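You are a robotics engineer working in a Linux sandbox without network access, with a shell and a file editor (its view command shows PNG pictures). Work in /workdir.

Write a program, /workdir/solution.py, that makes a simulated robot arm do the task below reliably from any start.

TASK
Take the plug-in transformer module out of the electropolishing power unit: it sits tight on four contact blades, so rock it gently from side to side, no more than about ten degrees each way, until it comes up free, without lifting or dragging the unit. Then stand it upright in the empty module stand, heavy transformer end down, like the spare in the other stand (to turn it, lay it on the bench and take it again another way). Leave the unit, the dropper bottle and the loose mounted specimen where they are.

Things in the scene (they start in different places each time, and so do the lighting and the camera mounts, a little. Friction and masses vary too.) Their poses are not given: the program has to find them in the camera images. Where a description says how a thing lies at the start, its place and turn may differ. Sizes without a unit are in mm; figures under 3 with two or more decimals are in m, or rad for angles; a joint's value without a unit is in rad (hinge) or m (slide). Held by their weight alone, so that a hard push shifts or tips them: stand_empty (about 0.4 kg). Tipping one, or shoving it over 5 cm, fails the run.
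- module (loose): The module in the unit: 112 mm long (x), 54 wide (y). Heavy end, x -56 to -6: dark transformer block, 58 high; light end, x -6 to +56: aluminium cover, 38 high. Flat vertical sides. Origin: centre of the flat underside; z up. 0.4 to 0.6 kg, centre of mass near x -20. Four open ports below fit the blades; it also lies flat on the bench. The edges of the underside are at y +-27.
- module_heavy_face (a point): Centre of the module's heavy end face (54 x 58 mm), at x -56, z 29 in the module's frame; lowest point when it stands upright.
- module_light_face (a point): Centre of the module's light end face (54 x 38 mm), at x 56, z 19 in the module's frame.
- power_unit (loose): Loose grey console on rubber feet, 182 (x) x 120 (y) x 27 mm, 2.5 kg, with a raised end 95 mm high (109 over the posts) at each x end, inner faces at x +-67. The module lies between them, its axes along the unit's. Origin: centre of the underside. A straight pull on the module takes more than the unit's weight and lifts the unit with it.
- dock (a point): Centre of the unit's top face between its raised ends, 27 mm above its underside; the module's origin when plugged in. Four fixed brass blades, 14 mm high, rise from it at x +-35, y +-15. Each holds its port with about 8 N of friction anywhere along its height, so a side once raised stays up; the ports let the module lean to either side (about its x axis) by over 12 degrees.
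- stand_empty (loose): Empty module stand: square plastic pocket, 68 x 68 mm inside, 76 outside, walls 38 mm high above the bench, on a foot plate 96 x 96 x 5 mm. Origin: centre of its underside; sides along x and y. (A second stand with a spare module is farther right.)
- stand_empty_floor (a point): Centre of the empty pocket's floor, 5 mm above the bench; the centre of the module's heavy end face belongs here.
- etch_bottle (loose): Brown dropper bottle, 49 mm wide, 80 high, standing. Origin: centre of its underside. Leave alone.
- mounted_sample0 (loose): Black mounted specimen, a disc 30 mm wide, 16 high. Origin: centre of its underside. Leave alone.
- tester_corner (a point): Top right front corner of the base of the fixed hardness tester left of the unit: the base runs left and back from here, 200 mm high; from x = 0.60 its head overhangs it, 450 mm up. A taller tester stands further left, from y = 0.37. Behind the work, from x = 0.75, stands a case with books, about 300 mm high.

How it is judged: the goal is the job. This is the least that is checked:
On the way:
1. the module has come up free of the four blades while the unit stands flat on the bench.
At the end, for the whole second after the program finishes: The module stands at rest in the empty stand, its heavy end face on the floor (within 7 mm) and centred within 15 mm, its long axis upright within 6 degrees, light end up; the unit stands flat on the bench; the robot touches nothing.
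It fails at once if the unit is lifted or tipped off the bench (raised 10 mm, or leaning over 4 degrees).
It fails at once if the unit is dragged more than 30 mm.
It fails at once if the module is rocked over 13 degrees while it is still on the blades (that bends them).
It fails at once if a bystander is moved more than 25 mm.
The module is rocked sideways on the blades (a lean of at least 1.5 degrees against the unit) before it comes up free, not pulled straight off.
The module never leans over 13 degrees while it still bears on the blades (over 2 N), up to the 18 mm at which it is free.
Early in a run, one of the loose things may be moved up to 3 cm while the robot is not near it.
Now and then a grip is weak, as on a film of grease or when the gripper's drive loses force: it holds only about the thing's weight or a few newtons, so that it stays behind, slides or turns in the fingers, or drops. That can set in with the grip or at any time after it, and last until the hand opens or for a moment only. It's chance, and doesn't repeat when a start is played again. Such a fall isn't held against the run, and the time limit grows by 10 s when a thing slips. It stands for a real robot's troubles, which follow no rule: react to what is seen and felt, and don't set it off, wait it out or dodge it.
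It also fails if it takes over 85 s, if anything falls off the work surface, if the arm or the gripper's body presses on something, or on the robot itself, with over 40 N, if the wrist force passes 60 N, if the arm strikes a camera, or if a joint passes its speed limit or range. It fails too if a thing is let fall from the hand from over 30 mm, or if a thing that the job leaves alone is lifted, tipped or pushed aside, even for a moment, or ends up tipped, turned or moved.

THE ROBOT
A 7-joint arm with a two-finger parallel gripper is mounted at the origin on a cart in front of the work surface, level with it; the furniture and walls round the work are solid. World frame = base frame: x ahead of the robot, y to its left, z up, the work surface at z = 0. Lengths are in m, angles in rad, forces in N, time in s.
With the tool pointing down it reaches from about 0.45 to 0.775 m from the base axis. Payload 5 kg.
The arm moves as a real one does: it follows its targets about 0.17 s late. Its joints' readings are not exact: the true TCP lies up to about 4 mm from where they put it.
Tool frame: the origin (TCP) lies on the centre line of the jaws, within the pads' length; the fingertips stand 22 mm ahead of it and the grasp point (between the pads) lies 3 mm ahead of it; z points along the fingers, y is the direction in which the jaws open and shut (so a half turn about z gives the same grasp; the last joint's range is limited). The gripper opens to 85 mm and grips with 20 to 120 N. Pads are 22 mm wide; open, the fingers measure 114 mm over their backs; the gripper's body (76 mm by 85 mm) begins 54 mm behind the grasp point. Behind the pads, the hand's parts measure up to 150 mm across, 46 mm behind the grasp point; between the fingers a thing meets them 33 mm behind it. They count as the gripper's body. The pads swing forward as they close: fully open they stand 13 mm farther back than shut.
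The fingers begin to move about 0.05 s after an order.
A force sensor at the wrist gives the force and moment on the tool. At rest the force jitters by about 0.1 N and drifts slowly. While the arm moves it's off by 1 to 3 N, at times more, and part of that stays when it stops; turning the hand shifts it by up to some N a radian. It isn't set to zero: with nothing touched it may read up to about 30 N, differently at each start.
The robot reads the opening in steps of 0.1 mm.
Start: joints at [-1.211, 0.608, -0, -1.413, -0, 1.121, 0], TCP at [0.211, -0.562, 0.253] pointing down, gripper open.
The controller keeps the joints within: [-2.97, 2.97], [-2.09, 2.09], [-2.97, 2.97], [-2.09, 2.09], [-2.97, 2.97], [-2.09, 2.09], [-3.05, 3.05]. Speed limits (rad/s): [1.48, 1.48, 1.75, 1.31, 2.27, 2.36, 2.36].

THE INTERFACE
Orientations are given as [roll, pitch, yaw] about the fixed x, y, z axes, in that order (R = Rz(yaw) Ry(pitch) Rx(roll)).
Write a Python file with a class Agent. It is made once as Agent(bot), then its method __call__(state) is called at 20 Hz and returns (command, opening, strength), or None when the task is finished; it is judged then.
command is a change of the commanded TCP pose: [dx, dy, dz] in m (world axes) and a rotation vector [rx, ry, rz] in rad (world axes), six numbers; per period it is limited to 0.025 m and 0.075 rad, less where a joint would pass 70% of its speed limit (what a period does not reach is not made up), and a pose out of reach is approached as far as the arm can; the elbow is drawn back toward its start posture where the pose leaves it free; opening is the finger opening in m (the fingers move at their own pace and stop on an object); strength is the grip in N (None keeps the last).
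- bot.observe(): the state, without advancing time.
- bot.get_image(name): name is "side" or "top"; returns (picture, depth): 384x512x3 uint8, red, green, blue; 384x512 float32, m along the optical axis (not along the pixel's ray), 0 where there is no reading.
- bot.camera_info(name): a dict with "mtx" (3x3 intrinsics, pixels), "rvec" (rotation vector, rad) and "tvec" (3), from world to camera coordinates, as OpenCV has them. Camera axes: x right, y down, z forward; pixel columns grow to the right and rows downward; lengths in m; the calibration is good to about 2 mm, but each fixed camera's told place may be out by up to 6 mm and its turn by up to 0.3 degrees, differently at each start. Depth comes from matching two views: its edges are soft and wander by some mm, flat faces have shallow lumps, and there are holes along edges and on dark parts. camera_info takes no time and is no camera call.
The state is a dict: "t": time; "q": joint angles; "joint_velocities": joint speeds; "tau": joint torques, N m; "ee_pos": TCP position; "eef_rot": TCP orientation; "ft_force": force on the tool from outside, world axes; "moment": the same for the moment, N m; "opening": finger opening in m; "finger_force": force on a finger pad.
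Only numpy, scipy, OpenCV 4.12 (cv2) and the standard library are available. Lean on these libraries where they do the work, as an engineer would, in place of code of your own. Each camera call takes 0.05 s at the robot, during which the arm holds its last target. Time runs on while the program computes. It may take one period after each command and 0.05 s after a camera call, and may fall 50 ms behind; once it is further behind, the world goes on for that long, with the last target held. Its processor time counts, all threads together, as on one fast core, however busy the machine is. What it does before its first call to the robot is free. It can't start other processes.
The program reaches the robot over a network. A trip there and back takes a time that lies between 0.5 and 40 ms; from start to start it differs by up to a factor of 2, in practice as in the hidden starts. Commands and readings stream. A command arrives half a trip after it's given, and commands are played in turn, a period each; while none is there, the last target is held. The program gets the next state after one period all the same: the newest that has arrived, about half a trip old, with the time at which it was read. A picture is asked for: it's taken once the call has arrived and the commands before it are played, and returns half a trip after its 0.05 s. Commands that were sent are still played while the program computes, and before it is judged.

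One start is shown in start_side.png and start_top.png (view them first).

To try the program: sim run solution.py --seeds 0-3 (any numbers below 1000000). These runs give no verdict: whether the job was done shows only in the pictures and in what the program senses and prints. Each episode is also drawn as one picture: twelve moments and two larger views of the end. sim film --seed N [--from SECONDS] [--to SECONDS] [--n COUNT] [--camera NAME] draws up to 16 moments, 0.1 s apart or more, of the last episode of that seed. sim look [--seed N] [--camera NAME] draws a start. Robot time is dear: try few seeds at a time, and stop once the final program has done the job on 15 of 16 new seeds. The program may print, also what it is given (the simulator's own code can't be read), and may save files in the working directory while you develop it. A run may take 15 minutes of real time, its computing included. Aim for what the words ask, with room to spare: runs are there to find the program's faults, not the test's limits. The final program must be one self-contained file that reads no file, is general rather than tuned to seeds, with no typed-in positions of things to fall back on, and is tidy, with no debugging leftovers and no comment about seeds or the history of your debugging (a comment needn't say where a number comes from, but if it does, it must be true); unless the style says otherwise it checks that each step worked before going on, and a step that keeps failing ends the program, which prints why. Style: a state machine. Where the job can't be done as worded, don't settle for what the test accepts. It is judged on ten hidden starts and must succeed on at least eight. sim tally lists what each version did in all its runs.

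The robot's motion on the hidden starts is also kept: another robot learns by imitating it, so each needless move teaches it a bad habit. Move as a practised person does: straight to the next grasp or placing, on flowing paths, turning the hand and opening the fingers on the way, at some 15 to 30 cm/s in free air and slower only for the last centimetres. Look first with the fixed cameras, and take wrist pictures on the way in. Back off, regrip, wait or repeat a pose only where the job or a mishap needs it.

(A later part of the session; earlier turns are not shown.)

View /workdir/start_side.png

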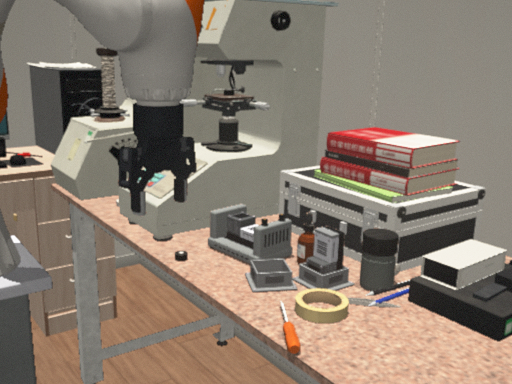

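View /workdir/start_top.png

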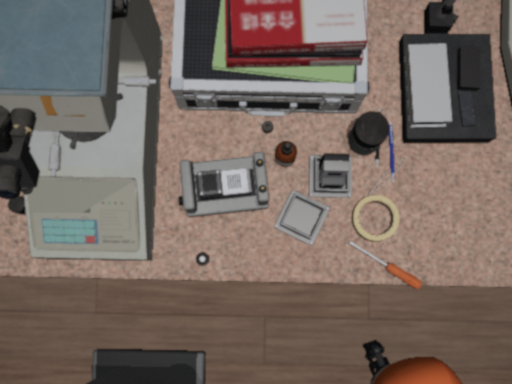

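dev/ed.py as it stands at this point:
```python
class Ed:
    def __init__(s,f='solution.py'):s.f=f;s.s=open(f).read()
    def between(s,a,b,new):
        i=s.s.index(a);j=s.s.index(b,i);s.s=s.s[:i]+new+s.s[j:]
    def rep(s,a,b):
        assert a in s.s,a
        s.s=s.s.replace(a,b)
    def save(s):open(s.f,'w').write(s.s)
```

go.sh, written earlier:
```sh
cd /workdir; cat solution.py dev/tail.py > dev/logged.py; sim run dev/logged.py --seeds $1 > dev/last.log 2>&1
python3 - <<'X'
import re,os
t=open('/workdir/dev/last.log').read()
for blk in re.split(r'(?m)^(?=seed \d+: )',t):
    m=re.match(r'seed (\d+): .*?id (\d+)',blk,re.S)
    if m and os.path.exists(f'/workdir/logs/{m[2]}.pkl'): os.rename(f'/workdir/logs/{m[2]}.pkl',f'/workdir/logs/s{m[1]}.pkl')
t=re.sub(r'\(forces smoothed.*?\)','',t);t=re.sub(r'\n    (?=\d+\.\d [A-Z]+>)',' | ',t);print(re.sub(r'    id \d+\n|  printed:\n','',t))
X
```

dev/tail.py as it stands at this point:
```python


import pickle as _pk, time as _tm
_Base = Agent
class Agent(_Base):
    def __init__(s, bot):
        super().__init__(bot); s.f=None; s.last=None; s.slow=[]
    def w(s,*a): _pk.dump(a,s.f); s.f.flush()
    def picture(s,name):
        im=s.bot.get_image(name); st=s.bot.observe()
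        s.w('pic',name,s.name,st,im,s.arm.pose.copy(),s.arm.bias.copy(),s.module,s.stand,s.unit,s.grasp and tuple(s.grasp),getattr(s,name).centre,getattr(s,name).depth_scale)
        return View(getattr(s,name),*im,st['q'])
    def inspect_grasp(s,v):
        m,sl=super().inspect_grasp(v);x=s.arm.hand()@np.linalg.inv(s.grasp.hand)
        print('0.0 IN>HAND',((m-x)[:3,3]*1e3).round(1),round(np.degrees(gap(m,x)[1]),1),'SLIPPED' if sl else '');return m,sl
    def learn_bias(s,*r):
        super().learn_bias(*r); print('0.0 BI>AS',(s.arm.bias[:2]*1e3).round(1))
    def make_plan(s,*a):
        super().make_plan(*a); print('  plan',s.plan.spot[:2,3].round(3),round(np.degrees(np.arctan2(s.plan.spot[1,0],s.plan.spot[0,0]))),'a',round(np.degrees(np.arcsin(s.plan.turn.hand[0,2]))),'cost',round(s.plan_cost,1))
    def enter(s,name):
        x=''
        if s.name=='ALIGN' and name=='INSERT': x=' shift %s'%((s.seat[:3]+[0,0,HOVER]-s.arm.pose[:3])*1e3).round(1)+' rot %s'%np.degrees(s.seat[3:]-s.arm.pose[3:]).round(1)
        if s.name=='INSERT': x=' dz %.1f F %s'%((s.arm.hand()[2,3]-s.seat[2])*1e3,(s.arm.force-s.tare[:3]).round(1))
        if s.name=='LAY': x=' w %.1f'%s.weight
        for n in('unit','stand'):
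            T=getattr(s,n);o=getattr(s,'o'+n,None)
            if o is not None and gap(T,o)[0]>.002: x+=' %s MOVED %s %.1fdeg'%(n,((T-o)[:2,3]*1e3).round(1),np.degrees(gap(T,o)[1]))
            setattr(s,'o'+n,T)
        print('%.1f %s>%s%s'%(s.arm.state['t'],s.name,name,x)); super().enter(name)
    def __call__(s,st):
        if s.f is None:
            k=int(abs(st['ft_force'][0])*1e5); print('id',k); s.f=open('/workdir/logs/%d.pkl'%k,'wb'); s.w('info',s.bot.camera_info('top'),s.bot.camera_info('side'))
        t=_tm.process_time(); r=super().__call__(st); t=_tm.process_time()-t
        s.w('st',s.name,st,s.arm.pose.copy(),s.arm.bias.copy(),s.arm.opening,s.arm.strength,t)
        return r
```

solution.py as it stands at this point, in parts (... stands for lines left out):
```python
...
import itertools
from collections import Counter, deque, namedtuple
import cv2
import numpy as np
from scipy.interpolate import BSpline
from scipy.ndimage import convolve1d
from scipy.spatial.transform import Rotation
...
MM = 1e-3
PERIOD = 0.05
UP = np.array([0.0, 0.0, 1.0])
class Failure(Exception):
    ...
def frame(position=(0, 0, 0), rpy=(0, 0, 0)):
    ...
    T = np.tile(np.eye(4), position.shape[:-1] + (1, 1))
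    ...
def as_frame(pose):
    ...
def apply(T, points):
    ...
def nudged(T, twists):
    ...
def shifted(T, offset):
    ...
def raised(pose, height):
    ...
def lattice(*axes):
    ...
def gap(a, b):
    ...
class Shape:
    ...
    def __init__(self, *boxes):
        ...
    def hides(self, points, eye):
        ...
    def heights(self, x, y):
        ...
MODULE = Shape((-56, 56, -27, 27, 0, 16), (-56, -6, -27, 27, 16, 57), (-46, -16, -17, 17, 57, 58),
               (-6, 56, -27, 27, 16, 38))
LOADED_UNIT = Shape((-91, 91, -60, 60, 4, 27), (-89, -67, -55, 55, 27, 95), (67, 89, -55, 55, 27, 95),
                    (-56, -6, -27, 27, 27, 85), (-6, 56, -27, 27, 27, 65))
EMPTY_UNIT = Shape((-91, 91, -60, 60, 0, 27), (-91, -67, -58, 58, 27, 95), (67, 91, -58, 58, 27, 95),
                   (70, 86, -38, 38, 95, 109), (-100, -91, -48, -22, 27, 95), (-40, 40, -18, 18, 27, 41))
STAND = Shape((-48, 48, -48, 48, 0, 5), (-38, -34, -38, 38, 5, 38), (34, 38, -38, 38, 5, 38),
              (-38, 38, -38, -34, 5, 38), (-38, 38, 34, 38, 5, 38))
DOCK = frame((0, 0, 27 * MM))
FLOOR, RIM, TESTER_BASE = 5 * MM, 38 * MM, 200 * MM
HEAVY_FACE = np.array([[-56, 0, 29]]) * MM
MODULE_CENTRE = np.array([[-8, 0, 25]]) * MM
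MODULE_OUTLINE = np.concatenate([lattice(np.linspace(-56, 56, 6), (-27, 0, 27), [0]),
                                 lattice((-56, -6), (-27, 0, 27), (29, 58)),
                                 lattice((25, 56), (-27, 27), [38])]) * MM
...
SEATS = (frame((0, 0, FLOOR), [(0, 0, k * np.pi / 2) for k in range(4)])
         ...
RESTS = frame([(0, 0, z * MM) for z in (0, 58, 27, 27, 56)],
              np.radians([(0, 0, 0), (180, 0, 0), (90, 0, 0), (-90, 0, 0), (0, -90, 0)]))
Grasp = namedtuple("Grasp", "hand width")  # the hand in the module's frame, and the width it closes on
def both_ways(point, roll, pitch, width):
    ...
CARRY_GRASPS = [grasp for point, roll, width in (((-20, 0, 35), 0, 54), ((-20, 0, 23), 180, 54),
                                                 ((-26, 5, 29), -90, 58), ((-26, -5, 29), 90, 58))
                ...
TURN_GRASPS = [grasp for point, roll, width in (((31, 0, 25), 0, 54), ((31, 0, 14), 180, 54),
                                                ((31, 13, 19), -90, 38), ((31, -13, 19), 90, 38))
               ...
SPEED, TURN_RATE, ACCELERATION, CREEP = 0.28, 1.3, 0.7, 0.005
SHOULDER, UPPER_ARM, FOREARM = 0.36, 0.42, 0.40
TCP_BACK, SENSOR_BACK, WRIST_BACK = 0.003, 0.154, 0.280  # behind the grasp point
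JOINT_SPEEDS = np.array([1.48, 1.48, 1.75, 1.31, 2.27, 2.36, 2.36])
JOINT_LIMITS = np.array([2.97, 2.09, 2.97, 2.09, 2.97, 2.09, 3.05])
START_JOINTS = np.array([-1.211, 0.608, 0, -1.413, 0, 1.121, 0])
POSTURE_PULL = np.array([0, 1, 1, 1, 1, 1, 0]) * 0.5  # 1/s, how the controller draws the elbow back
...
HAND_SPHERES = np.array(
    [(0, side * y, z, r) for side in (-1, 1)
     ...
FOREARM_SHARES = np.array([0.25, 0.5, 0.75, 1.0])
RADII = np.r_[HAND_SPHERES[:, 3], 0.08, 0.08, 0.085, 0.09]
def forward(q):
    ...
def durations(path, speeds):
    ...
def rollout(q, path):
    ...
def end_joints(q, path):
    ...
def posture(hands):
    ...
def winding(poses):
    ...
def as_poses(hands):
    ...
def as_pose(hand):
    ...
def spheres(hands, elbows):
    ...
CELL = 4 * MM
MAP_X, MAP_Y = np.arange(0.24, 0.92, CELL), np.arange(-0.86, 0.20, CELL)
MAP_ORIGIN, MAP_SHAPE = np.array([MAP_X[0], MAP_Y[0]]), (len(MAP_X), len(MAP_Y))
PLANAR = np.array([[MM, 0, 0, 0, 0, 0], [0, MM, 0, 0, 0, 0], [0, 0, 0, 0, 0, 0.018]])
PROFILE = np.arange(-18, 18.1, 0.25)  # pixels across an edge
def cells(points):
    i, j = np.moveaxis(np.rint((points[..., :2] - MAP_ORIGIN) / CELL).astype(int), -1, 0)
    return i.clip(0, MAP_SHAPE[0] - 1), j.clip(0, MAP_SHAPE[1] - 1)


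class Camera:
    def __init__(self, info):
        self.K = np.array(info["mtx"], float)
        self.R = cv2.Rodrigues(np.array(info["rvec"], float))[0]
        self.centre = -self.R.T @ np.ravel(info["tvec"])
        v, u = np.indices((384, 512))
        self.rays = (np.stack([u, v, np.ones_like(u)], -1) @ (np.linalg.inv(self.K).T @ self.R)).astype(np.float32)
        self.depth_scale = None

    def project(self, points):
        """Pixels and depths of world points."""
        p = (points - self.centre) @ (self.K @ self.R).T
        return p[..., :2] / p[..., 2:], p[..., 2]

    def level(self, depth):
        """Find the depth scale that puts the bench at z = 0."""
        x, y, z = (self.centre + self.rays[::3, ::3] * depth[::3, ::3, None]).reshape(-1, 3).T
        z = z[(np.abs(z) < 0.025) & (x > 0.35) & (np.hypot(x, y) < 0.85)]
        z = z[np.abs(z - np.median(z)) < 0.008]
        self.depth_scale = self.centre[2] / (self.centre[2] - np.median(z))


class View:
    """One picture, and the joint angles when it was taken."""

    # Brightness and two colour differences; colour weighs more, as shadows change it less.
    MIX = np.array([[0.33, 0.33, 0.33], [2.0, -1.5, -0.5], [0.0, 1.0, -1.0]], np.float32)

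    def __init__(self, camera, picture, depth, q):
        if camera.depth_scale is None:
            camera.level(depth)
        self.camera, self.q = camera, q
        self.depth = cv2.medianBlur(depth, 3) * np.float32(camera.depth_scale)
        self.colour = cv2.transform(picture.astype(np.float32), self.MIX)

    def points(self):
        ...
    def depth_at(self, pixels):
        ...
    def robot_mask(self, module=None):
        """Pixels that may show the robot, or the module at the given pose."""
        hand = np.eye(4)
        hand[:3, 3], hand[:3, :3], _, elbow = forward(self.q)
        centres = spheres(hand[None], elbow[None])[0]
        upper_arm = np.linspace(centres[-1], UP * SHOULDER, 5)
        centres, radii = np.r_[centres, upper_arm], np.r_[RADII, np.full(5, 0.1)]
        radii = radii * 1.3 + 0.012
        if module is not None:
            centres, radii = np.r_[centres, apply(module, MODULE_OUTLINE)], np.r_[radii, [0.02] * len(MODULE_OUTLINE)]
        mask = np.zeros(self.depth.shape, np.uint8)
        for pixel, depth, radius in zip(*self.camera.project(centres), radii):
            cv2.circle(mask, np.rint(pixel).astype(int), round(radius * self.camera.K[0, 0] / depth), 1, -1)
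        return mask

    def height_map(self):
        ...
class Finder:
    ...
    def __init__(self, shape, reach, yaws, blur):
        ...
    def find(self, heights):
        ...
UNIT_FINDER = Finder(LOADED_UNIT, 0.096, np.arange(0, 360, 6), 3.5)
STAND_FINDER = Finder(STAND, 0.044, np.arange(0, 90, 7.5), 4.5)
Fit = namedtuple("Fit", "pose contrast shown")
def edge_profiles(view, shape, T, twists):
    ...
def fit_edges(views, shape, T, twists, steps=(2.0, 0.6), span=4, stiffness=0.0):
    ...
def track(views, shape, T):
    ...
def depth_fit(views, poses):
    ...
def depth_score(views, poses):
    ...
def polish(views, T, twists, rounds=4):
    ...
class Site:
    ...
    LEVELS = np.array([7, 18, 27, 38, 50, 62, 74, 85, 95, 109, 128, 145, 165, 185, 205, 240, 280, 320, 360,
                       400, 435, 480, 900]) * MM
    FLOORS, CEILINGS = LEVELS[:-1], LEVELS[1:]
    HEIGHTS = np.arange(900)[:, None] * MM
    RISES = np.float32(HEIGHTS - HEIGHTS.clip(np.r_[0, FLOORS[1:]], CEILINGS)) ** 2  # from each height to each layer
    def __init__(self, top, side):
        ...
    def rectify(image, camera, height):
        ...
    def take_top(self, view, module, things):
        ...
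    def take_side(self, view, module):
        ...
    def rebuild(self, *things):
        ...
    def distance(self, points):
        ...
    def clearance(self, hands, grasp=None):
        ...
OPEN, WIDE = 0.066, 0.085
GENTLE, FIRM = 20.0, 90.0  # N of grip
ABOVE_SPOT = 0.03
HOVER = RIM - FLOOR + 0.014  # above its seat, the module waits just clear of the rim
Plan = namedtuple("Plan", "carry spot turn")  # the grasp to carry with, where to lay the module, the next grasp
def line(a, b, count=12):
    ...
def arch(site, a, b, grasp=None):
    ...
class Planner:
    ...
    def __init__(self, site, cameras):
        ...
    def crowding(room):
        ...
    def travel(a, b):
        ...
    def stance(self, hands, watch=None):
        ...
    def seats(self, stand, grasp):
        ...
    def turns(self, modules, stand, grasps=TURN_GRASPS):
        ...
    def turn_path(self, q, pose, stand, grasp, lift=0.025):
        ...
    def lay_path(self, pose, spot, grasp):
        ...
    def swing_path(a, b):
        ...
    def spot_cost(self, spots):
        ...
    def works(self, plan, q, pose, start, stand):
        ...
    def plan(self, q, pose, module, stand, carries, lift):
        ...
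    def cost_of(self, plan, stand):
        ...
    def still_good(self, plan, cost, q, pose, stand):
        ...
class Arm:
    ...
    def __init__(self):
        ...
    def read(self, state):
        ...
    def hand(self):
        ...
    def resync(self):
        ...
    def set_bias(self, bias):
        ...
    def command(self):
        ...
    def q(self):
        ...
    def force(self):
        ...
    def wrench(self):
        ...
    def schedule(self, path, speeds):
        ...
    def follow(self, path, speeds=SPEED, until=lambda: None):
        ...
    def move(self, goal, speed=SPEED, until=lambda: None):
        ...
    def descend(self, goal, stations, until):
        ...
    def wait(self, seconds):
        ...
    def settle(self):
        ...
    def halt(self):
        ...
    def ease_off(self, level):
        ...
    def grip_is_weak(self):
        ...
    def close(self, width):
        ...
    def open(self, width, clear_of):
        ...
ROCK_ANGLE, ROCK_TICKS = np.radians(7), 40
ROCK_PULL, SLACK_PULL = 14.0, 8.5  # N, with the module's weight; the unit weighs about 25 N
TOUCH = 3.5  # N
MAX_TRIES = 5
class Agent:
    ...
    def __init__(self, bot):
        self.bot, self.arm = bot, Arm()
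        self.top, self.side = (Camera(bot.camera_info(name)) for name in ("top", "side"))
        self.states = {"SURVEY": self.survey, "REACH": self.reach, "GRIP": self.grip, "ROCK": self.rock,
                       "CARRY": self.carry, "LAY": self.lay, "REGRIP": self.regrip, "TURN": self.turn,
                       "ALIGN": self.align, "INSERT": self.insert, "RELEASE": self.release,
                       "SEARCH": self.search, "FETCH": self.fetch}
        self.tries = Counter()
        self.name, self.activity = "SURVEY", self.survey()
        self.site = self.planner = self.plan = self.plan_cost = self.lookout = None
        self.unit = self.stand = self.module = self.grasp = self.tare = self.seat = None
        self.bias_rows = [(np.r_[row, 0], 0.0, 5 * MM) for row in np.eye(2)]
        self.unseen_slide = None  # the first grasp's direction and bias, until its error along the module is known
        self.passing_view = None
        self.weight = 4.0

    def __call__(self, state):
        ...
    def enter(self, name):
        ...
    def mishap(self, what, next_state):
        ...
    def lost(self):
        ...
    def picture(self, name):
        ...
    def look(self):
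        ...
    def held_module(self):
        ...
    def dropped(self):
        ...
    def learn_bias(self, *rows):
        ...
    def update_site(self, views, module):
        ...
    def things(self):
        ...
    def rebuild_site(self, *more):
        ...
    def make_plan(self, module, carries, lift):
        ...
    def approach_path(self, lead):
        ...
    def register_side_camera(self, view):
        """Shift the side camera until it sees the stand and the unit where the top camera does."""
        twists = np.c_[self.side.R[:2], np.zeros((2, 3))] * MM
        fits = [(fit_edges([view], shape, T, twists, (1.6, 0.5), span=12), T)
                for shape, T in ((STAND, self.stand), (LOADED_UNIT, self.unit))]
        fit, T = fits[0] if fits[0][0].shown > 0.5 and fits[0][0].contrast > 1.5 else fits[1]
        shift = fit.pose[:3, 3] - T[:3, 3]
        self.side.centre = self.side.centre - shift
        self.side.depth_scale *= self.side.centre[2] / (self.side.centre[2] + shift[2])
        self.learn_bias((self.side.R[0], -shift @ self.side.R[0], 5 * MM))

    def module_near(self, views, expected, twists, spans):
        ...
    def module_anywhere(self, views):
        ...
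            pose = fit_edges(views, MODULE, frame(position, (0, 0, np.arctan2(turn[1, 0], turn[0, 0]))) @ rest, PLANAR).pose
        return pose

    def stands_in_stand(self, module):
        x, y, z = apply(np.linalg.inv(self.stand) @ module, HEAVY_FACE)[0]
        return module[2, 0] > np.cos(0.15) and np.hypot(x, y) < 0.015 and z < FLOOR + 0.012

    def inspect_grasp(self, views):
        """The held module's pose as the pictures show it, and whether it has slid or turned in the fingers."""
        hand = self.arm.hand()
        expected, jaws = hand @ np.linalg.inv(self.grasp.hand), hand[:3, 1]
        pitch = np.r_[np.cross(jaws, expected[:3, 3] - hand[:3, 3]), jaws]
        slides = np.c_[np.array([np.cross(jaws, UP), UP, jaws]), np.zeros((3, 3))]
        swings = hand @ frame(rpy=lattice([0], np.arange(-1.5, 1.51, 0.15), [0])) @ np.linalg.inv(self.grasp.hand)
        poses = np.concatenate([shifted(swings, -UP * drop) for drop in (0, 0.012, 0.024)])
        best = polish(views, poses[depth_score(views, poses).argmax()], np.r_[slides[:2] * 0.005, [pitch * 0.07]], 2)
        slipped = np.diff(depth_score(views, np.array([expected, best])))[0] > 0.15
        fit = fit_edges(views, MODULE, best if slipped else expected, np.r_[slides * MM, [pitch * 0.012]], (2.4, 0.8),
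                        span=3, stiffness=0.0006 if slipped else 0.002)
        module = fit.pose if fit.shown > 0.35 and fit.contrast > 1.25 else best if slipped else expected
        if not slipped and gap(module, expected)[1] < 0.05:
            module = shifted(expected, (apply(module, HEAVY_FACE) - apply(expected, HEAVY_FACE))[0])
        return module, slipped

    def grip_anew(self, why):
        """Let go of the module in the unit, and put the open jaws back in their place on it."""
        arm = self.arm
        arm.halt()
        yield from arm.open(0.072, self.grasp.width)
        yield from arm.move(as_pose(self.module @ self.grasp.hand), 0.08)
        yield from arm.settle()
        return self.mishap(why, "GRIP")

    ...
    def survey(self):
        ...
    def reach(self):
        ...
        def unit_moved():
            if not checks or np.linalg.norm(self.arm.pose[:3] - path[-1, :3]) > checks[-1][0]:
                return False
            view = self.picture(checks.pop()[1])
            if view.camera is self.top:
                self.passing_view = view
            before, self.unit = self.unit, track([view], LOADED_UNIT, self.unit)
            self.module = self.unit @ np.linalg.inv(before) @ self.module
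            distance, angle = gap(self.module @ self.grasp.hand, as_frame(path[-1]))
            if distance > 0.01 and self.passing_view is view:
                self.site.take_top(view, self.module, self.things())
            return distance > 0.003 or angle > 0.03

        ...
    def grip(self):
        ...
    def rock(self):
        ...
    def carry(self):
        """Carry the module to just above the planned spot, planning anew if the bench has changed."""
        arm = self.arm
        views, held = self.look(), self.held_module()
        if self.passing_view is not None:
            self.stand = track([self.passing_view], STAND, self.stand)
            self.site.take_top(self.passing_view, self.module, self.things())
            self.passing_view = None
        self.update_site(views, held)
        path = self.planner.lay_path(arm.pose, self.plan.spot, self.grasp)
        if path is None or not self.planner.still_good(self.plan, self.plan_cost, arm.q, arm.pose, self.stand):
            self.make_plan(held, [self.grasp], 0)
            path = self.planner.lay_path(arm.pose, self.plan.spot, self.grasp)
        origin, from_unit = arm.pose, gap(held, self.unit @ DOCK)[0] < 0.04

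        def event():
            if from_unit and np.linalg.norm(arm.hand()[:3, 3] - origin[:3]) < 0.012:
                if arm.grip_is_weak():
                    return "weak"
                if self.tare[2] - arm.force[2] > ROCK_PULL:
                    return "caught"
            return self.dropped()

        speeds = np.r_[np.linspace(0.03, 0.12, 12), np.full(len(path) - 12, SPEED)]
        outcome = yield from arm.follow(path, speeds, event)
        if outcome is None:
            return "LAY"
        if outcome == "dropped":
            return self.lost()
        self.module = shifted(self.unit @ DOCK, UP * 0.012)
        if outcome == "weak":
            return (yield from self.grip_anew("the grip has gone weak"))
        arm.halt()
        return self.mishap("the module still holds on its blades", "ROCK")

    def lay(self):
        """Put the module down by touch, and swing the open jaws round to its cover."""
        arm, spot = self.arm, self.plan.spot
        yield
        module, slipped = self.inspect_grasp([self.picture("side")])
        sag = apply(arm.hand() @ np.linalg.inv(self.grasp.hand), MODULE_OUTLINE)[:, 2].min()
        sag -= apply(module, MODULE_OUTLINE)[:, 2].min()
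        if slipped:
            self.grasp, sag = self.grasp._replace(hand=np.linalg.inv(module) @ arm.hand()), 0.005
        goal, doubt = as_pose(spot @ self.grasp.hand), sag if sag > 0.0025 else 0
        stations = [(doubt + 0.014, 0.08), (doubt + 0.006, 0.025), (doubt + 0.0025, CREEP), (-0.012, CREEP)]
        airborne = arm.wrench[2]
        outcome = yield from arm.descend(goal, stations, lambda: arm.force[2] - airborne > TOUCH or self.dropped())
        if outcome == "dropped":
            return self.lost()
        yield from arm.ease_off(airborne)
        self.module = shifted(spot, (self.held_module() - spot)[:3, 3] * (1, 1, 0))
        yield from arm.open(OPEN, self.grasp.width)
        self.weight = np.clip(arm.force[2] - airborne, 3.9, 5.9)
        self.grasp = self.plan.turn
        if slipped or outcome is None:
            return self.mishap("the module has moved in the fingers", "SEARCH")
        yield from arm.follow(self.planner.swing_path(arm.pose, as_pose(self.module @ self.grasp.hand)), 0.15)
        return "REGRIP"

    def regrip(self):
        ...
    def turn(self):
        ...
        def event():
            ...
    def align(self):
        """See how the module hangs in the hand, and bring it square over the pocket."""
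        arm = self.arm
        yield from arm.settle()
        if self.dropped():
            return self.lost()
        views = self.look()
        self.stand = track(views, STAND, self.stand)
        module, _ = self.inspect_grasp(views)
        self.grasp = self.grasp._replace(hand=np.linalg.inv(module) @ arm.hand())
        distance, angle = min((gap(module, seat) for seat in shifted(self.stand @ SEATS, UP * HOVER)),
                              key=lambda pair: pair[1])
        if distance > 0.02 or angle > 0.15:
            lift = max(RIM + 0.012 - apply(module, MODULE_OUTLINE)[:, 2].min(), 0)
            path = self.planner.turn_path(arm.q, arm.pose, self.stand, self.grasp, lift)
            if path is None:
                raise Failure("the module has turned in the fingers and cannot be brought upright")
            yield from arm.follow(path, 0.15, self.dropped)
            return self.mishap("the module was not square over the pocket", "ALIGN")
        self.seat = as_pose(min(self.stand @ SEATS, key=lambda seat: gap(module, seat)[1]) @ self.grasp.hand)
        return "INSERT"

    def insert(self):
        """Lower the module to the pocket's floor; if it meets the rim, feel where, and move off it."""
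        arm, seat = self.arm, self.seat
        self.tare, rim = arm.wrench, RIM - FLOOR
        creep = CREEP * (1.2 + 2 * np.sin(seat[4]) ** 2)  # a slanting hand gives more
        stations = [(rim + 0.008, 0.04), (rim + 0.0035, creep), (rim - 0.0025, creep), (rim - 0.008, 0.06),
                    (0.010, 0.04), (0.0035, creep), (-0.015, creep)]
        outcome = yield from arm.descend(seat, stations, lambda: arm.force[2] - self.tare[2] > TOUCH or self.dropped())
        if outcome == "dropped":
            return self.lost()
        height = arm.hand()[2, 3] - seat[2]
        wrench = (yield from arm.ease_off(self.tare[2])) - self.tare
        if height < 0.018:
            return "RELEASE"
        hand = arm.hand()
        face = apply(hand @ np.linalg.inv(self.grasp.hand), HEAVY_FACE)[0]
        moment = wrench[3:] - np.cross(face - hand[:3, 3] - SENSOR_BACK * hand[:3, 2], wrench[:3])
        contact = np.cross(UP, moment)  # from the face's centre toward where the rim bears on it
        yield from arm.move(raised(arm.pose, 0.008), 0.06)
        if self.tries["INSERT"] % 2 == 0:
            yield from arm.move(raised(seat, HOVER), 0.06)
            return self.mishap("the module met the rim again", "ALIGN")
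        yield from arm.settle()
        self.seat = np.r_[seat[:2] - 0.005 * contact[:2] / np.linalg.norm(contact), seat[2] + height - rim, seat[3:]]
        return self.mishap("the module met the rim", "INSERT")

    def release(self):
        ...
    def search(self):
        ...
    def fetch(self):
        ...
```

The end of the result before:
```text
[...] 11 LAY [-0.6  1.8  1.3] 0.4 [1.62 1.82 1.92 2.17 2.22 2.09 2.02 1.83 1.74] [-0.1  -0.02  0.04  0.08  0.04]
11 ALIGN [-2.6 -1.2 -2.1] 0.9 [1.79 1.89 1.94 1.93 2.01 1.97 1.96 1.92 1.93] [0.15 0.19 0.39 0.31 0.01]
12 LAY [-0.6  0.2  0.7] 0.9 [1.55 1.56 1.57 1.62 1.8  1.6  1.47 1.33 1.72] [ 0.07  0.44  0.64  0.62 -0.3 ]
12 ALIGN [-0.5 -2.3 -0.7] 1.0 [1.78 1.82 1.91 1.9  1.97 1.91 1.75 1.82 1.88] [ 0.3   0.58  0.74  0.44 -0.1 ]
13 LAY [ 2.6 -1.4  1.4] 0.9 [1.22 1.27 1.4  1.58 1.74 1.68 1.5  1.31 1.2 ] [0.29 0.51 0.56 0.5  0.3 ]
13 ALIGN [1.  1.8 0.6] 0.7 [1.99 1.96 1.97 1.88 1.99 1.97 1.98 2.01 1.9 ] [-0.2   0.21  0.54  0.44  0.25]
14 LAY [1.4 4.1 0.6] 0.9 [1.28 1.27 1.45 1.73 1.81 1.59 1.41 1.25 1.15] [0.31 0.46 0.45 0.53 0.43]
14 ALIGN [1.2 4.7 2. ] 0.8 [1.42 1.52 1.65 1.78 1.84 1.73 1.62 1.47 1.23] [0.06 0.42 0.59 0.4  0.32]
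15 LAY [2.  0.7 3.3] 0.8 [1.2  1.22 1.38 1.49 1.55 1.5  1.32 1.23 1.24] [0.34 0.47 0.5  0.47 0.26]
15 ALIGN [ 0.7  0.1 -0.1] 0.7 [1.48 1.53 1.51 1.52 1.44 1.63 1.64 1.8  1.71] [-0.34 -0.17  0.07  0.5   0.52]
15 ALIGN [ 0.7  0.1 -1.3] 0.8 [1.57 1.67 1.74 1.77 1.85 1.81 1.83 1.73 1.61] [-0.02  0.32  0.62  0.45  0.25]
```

```bash
cd /workdir; python3 - <<'E'
import sys;sys.path.insert(0,'dev')
from ed import Ed
e=Ed()
e.between("    def inspect_grasp","    def grip_anew",'''    def inspect_grasp(self, views):
        """The hand in the module's frame as the pictures show it, and whether the module has slid or turned."""
        hand = shifted(views[-1].hand, self.arm.bias)
        held = np.linalg.inv(self.grasp.hand)
        expected, jaws = hand @ held, hand[:3, 1]
        pitch = np.r_[np.cross(jaws, expected[:3, 3] - hand[:3, 3]), jaws]
        slides = np.c_[np.array([np.cross(jaws, UP), UP, jaws]), np.zeros((3, 3))]
        swings = hand @ frame(rpy=lattice([0], np.arange(-1.5, 1.51, 0.15), [0])) @ held
        poses = np.concatenate([shifted(swings, -UP * drop) for drop in (0, 0.012, 0.024)])
        best = polish(views, poses[depth_score(views, poses).argmax()], np.r_[slides[:2] * 0.005, [pitch * 0.07]], 2)
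        firm = fit_edges(views, MODULE, expected, slides * MM, (2.0, 0.7), span=3, stiffness=0.002)
        loose = fit_edges(views, MODULE, best, np.r_[slides * MM, [pitch * 0.012]], (2.4, 0.8), span=3, stiffness=0.001)
        gain = loose.contrast - firm.contrast + np.diff(depth_score(views, np.array([firm.pose, loose.pose])))[0] / 2
        differs = gap(loose.pose, expected)[1] > 0.08 or abs(loose.pose[2, 3] - firm.pose[2, 3]) > 0.004
        slipped = loose.shown > 0.3 and differs and gain > 0.12
        module = loose.pose if slipped else firm.pose if firm.shown > 0.3 and firm.contrast > 1.3 else expected
        return np.linalg.inv(module) @ hand, slipped

''')
e.rep('''        self.camera, self.q = camera, q
''','''        self.camera, self.hand = camera, np.eye(4)
        self.hand[:3, 3], self.hand[:3, :3], _, self.elbow = forward(q)
''')
e.rep('"""One picture, and the joint angles when it was taken."""','"""One picture, and where the arm was when it was taken."""')
e.between("        hand = np.eye(4)\n        hand[:3, 3]","        upper_arm =","        centres = spheres(self.hand[None], self.elbow[None])[0]\n")
e.between("        module, slipped = self.inspect_grasp([","        stations = [(doubt",'''        seen, slipped = self.inspect_grasp([self.picture("side")])
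        if slipped:
            self.grasp, doubt = self.grasp._replace(hand=seen), 0.005
        else:
            sag = (spot @ (seen - self.grasp.hand))[2, 3]
            doubt = sag + 0.002 if sag > 0.002 else 0
        goal = as_pose(spot @ self.grasp.hand)
''')
e.rep('''        module, _ = self.inspect_grasp(views)
        self.grasp = self.grasp._replace(hand=np.linalg.inv(module) @ arm.hand())
''','''        self.grasp = self.grasp._replace(hand=self.inspect_grasp(views)[0])
        module = self.held_module()
''')
e.rep("        self.weight = np.clip(arm.force[2] - airborne, 3.9, 5.9)\n","")
e.rep("        origin, from_unit = arm.pose","        self.weight = np.clip(self.tare[2] - arm.wrench[2], 3.9, 5.9)\n        origin, from_unit = arm.pose")
e.rep("(rim - 0.0025, creep), (rim - 0.008, 0.06)","(rim - 0.005, creep), (rim - 0.010, 0.06)")
e.rep('''        if slipped or outcome is None:
            return self.mishap("the module has moved in the fingers", "SEARCH")
''','''        if outcome is None:
            return self.mishap("the module did not meet the bench", "SEARCH")
''')
e.rep('''            before, self.unit = self.unit, track([view], LOADED_UNIT, self.unit)
''','''            offset = self.unit_side_offset if view.camera is self.side else 0
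            before, self.unit = self.unit, shifted(track([view], LOADED_UNIT, shifted(self.unit, offset)), -offset)
''')
e.rep('''        self.side.centre = self.side.centre - shift
''','''        self.unit_side_offset = (fits[1][0].pose - self.unit)[:3, 3] - shift
        self.side.centre = self.side.centre - shift
''')
e.rep("        self.passing_view = None\n        self.weight","        self.passing_view = self.unit_side_offset = None\n        self.weight")
e.save()
e=Ed('dev/tail.py')
e.between("        m,sl=super()","    def learn_bias","""        m,sl=super().inspect_grasp(v);h=s.arm.hand();a=h@np.linalg.inv(m);x=h@np.linalg.inv(s.grasp.hand)
        print('0.0 IN>HAND',((a-x)[:3,3]*1e3).round(1),round(np.degrees(gap(a,x)[1]),1),'SLIPPED' if sl else '');return m,sl
    def module_anywhere(s,v):
        m=super().module_anywhere(v)
        if m is not None: print('0.0 FOU>ND',(m[:3,3]*1e3).round(),Rotation.from_matrix(m[:3,:3]).as_euler('xyz',degrees=True).round(),depth_score(v,m[None]).round(2))
        return m
""")
e.rep("        s.w('st'","""        if INJECT and r is not None:
            if not hasattr(s,'inj'): s.inj=list(INJECT[int(abs(st['ft_force'][0])*1e5)%len(INJECT)]); s.n=0; print('INJECT',s.inj)
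            if s.name==s.inj[0] or s.n>=s.inj[1]: s.n+=1
            if s.inj[1]<s.n<=s.inj[1]+s.inj[2]: r=(r[0],s.inj[3],r[2])
        s.w('st'""")
e.rep("_Base = Agent","_Base = Agent\nINJECT=[]");e.save()
e=Ed('dev/go.sh');e.rep("> dev/logged.py;","| sed \"s/^INJECT=\\[\\]/INJECT=[$2]/\" > dev/logged.py;");e.save()
E
bash dev/go.sh 16-23 "('CARRY',14,4,.06),('CARRY',28,4,.06),('TURN',18,4,.06),('TURN',35,4,.06),('TURN',20,1,.0545),('CARRY',20,1,.0545)"
```

```text
seed 16: ran (17.68 s, 1.58 s of it while the program computed)
  peaks : {'wrist_N': 15.21, 'joint_speed': 0.5}
    id 357751 | 0.0 BI>AS [-0.7  0.4]
      plan [ 0.68  -0.268] 156 a 30 cost 6.8 | 0.0 SURVEY>REACH
    INJECT ['CARRY', 28, 4, 0.06] | 3.1 REACH>GRIP | 0.0 BI>AS [-2.5 -3.6] | 4.4 GRIP>ROCK | 7.9 ROCK>CARRY
      plan [ 0.424 -0.524] -168 a 60 cost 9.0
    10.1 s, CARRY: the module is no longer in the hand; going to SEARCH. | 10.1 CARRY>SEARCH stand MOVED [  7.4 -17. ] 0.0deg | 0.0 FOU>ND [ 434. -579.    0.] [  0.   0. 179.] [0.71] | 12.4 SEARCH>FETCH
      plan [ 0.424 -0.524] -168 a 60 cost 9.1 | 15.8 FETCH>CARRY
    Stopped in CARRY: no free place on the bench from which to stand the module up.
seed 17: stopped at 14.75 s: the force at the wrist passed 60 N (14.75 s, 0.83 s of it while the program computed)
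  peaks : {'wrist_N': 60.53, 'joint_speed': 0.5}
    id 822156 | 0.0 BI>AS [-1.1  0.8]
      plan [ 0.416 -0.372] -168 a 50 cost 7.9 | 0.0 SURVEY>REACH
    INJECT ['CARRY', 14, 4, 0.06] | 3.4 REACH>GRIP | 0.0 BI>AS [-0.2  3.9] | 4.8 GRIP>ROCK | 7.5 ROCK>CARRY
    8.9 s, CARRY: the module is no longer in the hand; going to SEARCH. | 8.9 CARRY>SEARCH stand MOVED [  0.5 -18. ] 0.5deg | 0.0 FOU>ND [ 571. -321.   33.] [-12.   3. 176.] [0.67]
      plan [ 0.416 -0.372] -168 a 60 cost 8.0 | 11.4 SEARCH>REACH
seed 18: ran (22.6 s, 0.68 s of it while the program computed)
  peaks : {'wrist_N': 45.71, 'joint_speed': 0.6}
    id 349295 | 0.0 BI>AS [ 0.4 -0.3]
      plan [ 0.672 -0.268] -156 a 30 cost 5.0 | 0.0 SURVEY>REACH
    INJECT ['CARRY', 20, 1, 0.0545] | 3.8 REACH>GRIP | 0.0 BI>AS [ 1.8 -0.1] | 5.3 GRIP>ROCK | 8.1 ROCK>CARRY
      plan [ 0.68  -0.284] 168 a 40 cost 5.7 | 10.8 CARRY>LAY stand MOVED [ 3.2 29.8] 0.5deg | 0.0 IN>HAND [ 2.8 -2.7  0.7] 0.0  | 13.5 LAY>REGRIP w 4.7 | 0.0 BI>AS [2.5 6.2] | 14.2 REGRIP>TURN | 17.3 TURN>ALIGN | 0.0 IN>HAND [-0.2  4.1  0.7] 0.0  | 17.5 ALIGN>INSERT shift [ 0.2 -4.1 -0.7] rot [0. 0. 0.] | 20.2 INSERT>RELEASE dz 1.7 F [-2.8  0.3 13.7] | 21.1 RELEASE>DONE
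    Done: the module stands in the stand.
seed 19: ran (23.15 s, 1.48 s of it while the program computed)
  peaks : {'wrist_N': 14.17, 'joint_speed': 0.58}
    id 263798 | 0.0 BI>AS [ 0.2 -0.1]
      plan [ 0.6   -0.204] 180 a 30 cost 5.4 | 0.0 SURVEY>REACH
    INJECT ['TURN', 18, 4, 0.06] | 3.2 REACH>GRIP | 0.0 BI>AS [3.4 8.8] | 4.3 GRIP>ROCK | 7.3 ROCK>CARRY
      plan [ 0.624 -0.212] 168 a 22 cost 4.5 | 9.4 CARRY>LAY stand MOVED [17.7 12.3] 0.0deg | 0.0 IN>HAND [-2.4  1.9  3.3] 0.0  | 12.1 LAY>REGRIP w 4.9 | 0.0 BI>AS [3.5 8.9] | 12.8 REGRIP>TURN
    14.1 s, TURN: the module is no longer in the hand; going to SEARCH. | 14.1 TURN>SEARCH | 0.0 FOU>ND [ 583. -216.    0.] [  0.   0. 142.] [0.61] | 17.2 SEARCH>FETCH
      plan [ 0.68  -0.236] 156 a 22 cost 5.8 | 21.3 FETCH>CARRY
    Stopped in CARRY: no free place on the bench from which to stand the module up.
seed 20: ran (22.8 s, 0.58 s of it while the program computed)
  peaks : {'wrist_N': 14.38, 'joint_speed': 0.58}
    id 697612 | 0.0 BI>AS [ 0.2 -0.1]
      plan [ 0.688 -0.268] -96 a 22 cost 7.5 | 0.0 SURVEY>REACH
    INJECT ['TURN', 20, 1, 0.0545] | 3.2 REACH>GRIP | 0.0 BI>AS [-1.6 -6.3] | 4.4 GRIP>ROCK | 7.3 ROCK>CARRY | 10.2 CARRY>LAY stand MOVED [ -0.5 -23.5] 0.6deg | 0.0 IN>HAND [-1.   2.8  0. ] 0.0  | 12.6 LAY>REGRIP w 4.2 | 0.0 BI>AS [-0.4 -5.8] | 13.3 REGRIP>TURN | 17.6 TURN>ALIGN | 0.0 IN>HAND [ 5.6  2.2 -1.3] 0.0  | 17.9 ALIGN>INSERT shift [-5.6 -2.2  1.3] rot [-0.  0.  0.] | 20.4 INSERT>RELEASE dz -1.3 F [-0.2  0.5  1.9] | 21.4 RELEASE>DONE
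    Done: the module stands in the stand.
seed 21: ran (21.77 s, 0.52 s of it while the program computed)
  peaks : {'wrist_N': 38.36, 'joint_speed': 0.59}
    id 400127 | 0.0 BI>AS [ 1.3 -1. ]
      plan [ 0.456 -0.436] 84 a 40 cost 3.0 | 0.0 SURVEY>REACH
    INJECT ['CARRY', 20, 1, 0.0545] | 4.1 REACH>GRIP | 0.0 BI>AS [0.7 2.2] | 5.5 GRIP>ROCK | 8.3 ROCK>CARRY | 10.7 CARRY>LAY stand MOVED [-33.   -1.2] 0.5deg | 0.0 IN>HAND [ 6.3 -4.  -2. ] 0.0  | 13.2 LAY>REGRIP w 4.4 | 0.0 BI>AS [7.2 5.6] | 14.4 REGRIP>TURN | 16.6 TURN>ALIGN | 0.0 IN>HAND [-2.2  1.6 -0. ] 0.0  | 16.8 ALIGN>INSERT shift [ 2.2 -1.6 -0. ] rot [0. 0. 0.] | 19.4 INSERT>RELEASE dz 2.6 F [1.1 0.8 9.9] | 20.3 RELEASE>DONE
    Done: the module stands in the stand.
seed 22: ran (24.67 s, 0.6 s of it while the program computed)
  peaks : {'wrist_N': 16.4, 'joint_speed': 0.58}
    id 271234 | 0.0 BI>AS [ 0. -0.]
      plan [ 0.672 -0.252] -156 a 60 cost 8.1 | 0.0 SURVEY>REACH
    INJECT ['TURN', 20, 1, 0.0545] | 3.1 REACH>GRIP | 0.0 BI>AS [ 0. -0.] | 4.3 GRIP>ROCK | 7.6 ROCK>CARRY
      plan [ 0.664 -0.252] -156 a 50 cost 9.1 | 10.4 CARRY>LAY stand MOVED [ 17.5 -10.1] 0.0deg | 0.0 IN>HAND [ 1.8 -0.6  2. ] 0.0  | 13.6 LAY>REGRIP w 5.0 | 0.0 BI>AS [ 0.3 -1.7] | 14.3 REGRIP>TURN | 17.9 TURN>ALIGN | 0.0 IN>HAND [-2.7 14.   6.6] 10.8 SLIPPED
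    19.0 s, ALIGN: the module was not square over the pocket; going to ALIGN. | 19.0 ALIGN>ALIGN | 0.0 IN>HAND [ 0.1 -0.7 -0.7] 0.0  | 19.2 ALIGN>INSERT shift [-0.1  0.7  0.7] rot [0. 0. 0.] | 22.3 INSERT>RELEASE dz 0.6 F [-2.2  1.  13. ] | 23.2 RELEASE>DONE
    Done: the module stands in the stand.
seed 23: ran (34.53 s, 1.21 s of it while the program computed)
  peaks : {'wrist_N': 24.17, 'joint_speed': 0.59}
    id 852895 | 0.0 BI>AS [ 2.9 -2. ]
      plan [ 0.416 -0.492] 180 a 40 cost 5.1 | 0.0 SURVEY>REACH
    INJECT ['CARRY', 28, 4, 0.06] | 3.2 REACH>GRIP | 0.0 BI>AS [ 2.9 -2. ] | 4.4 GRIP>ROCK | 7.1 ROCK>CARRY
      plan [ 0.416 -0.492] 180 a 60 cost 6.0
    9.3 s, CARRY: the module is no longer in the hand; going to SEARCH. | 9.3 CARRY>SEARCH stand MOVED [ 10.7 -21.9] 0.5deg | 0.0 FOU>ND [ 451. -448.   27.] [-90.   0. 112.] [0.69] | 11.5 SEARCH>FETCH
      plan [ 0.432 -0.316] 96 a 22 cost 7.6 | 14.6 FETCH>CARRY | 17.2 CARRY>LAY | 0.0 IN>HAND [1.2 0.7 2.7] 0.0  | 20.1 LAY>REGRIP w 3.9 | 20.8 REGRIP>TURN | 23.1 TURN>ALIGN | 0.0 IN>HAND [-0.5  0.9  1.3] 0.0  | 23.3 ALIGN>INSERT shift [ 0.5 -0.9 -1.3] rot [0. 0. 0.]
    25.1 s, INSERT: the module met the rim; going to INSERT. | 25.1 INSERT>INSERT dz 40.8 F [-0.3 -0.   0.9]
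    26.9 s, INSERT: the module met the rim again; going to ALIGN. | 26.9 INSERT>ALIGN dz 43.5 F [-0.2  0.4 -0.6] | 0.0 IN>HAND [ 0.9  0.5 -4. ] 0.0  | 27.1 ALIGN>INSERT shift [1.5 3.9 1.2] rot [0. 0. 0.]
    29.1 s, INSERT: the module met the rim; going to INSERT. | 29.1 INSERT>INSERT dz 40.8 F [ 0.4 -0.3 -0.1]
    30.9 s, INSERT: the module met the rim again; going to ALIGN. | 30.9 INSERT>ALIGN dz 43.6 F [ 0.   0.1 -0.1] | 0.0 IN>HAND [-0.2 -0.6 -0.7] 0.0  | 31.1 ALIGN>INSERT shift [-0.4  5.5  1.9] rot [0. 0. 0.]
    33.2 s, INSERT: the module met the rim; going to INSERT. | 33.2 INSERT>INSERT dz 40.8 F [0. 0. 0.]
    Stopped in INSERT: INSERT has been tried 5 times without success.
seed 16 drawn, picture: /workdir/pics/film_49_16.png
seed 17 drawn, picture: /workdir/pics/film_49_17.png
seed 18 drawn, picture: /workdir/pics/film_49_18.png
seed 19 drawn, picture: /workdir/pics/film_49_19.png
seed 20 drawn, picture: /workdir/pics/film_49_20.png
seed 21 drawn, picture: /workdir/pics/film_49_21.png
seed 22 drawn, picture: /workdir/pics/film_49_22.png
seed 23 drawn, picture: /workdir/pics/film_49_23.png
8 run
```

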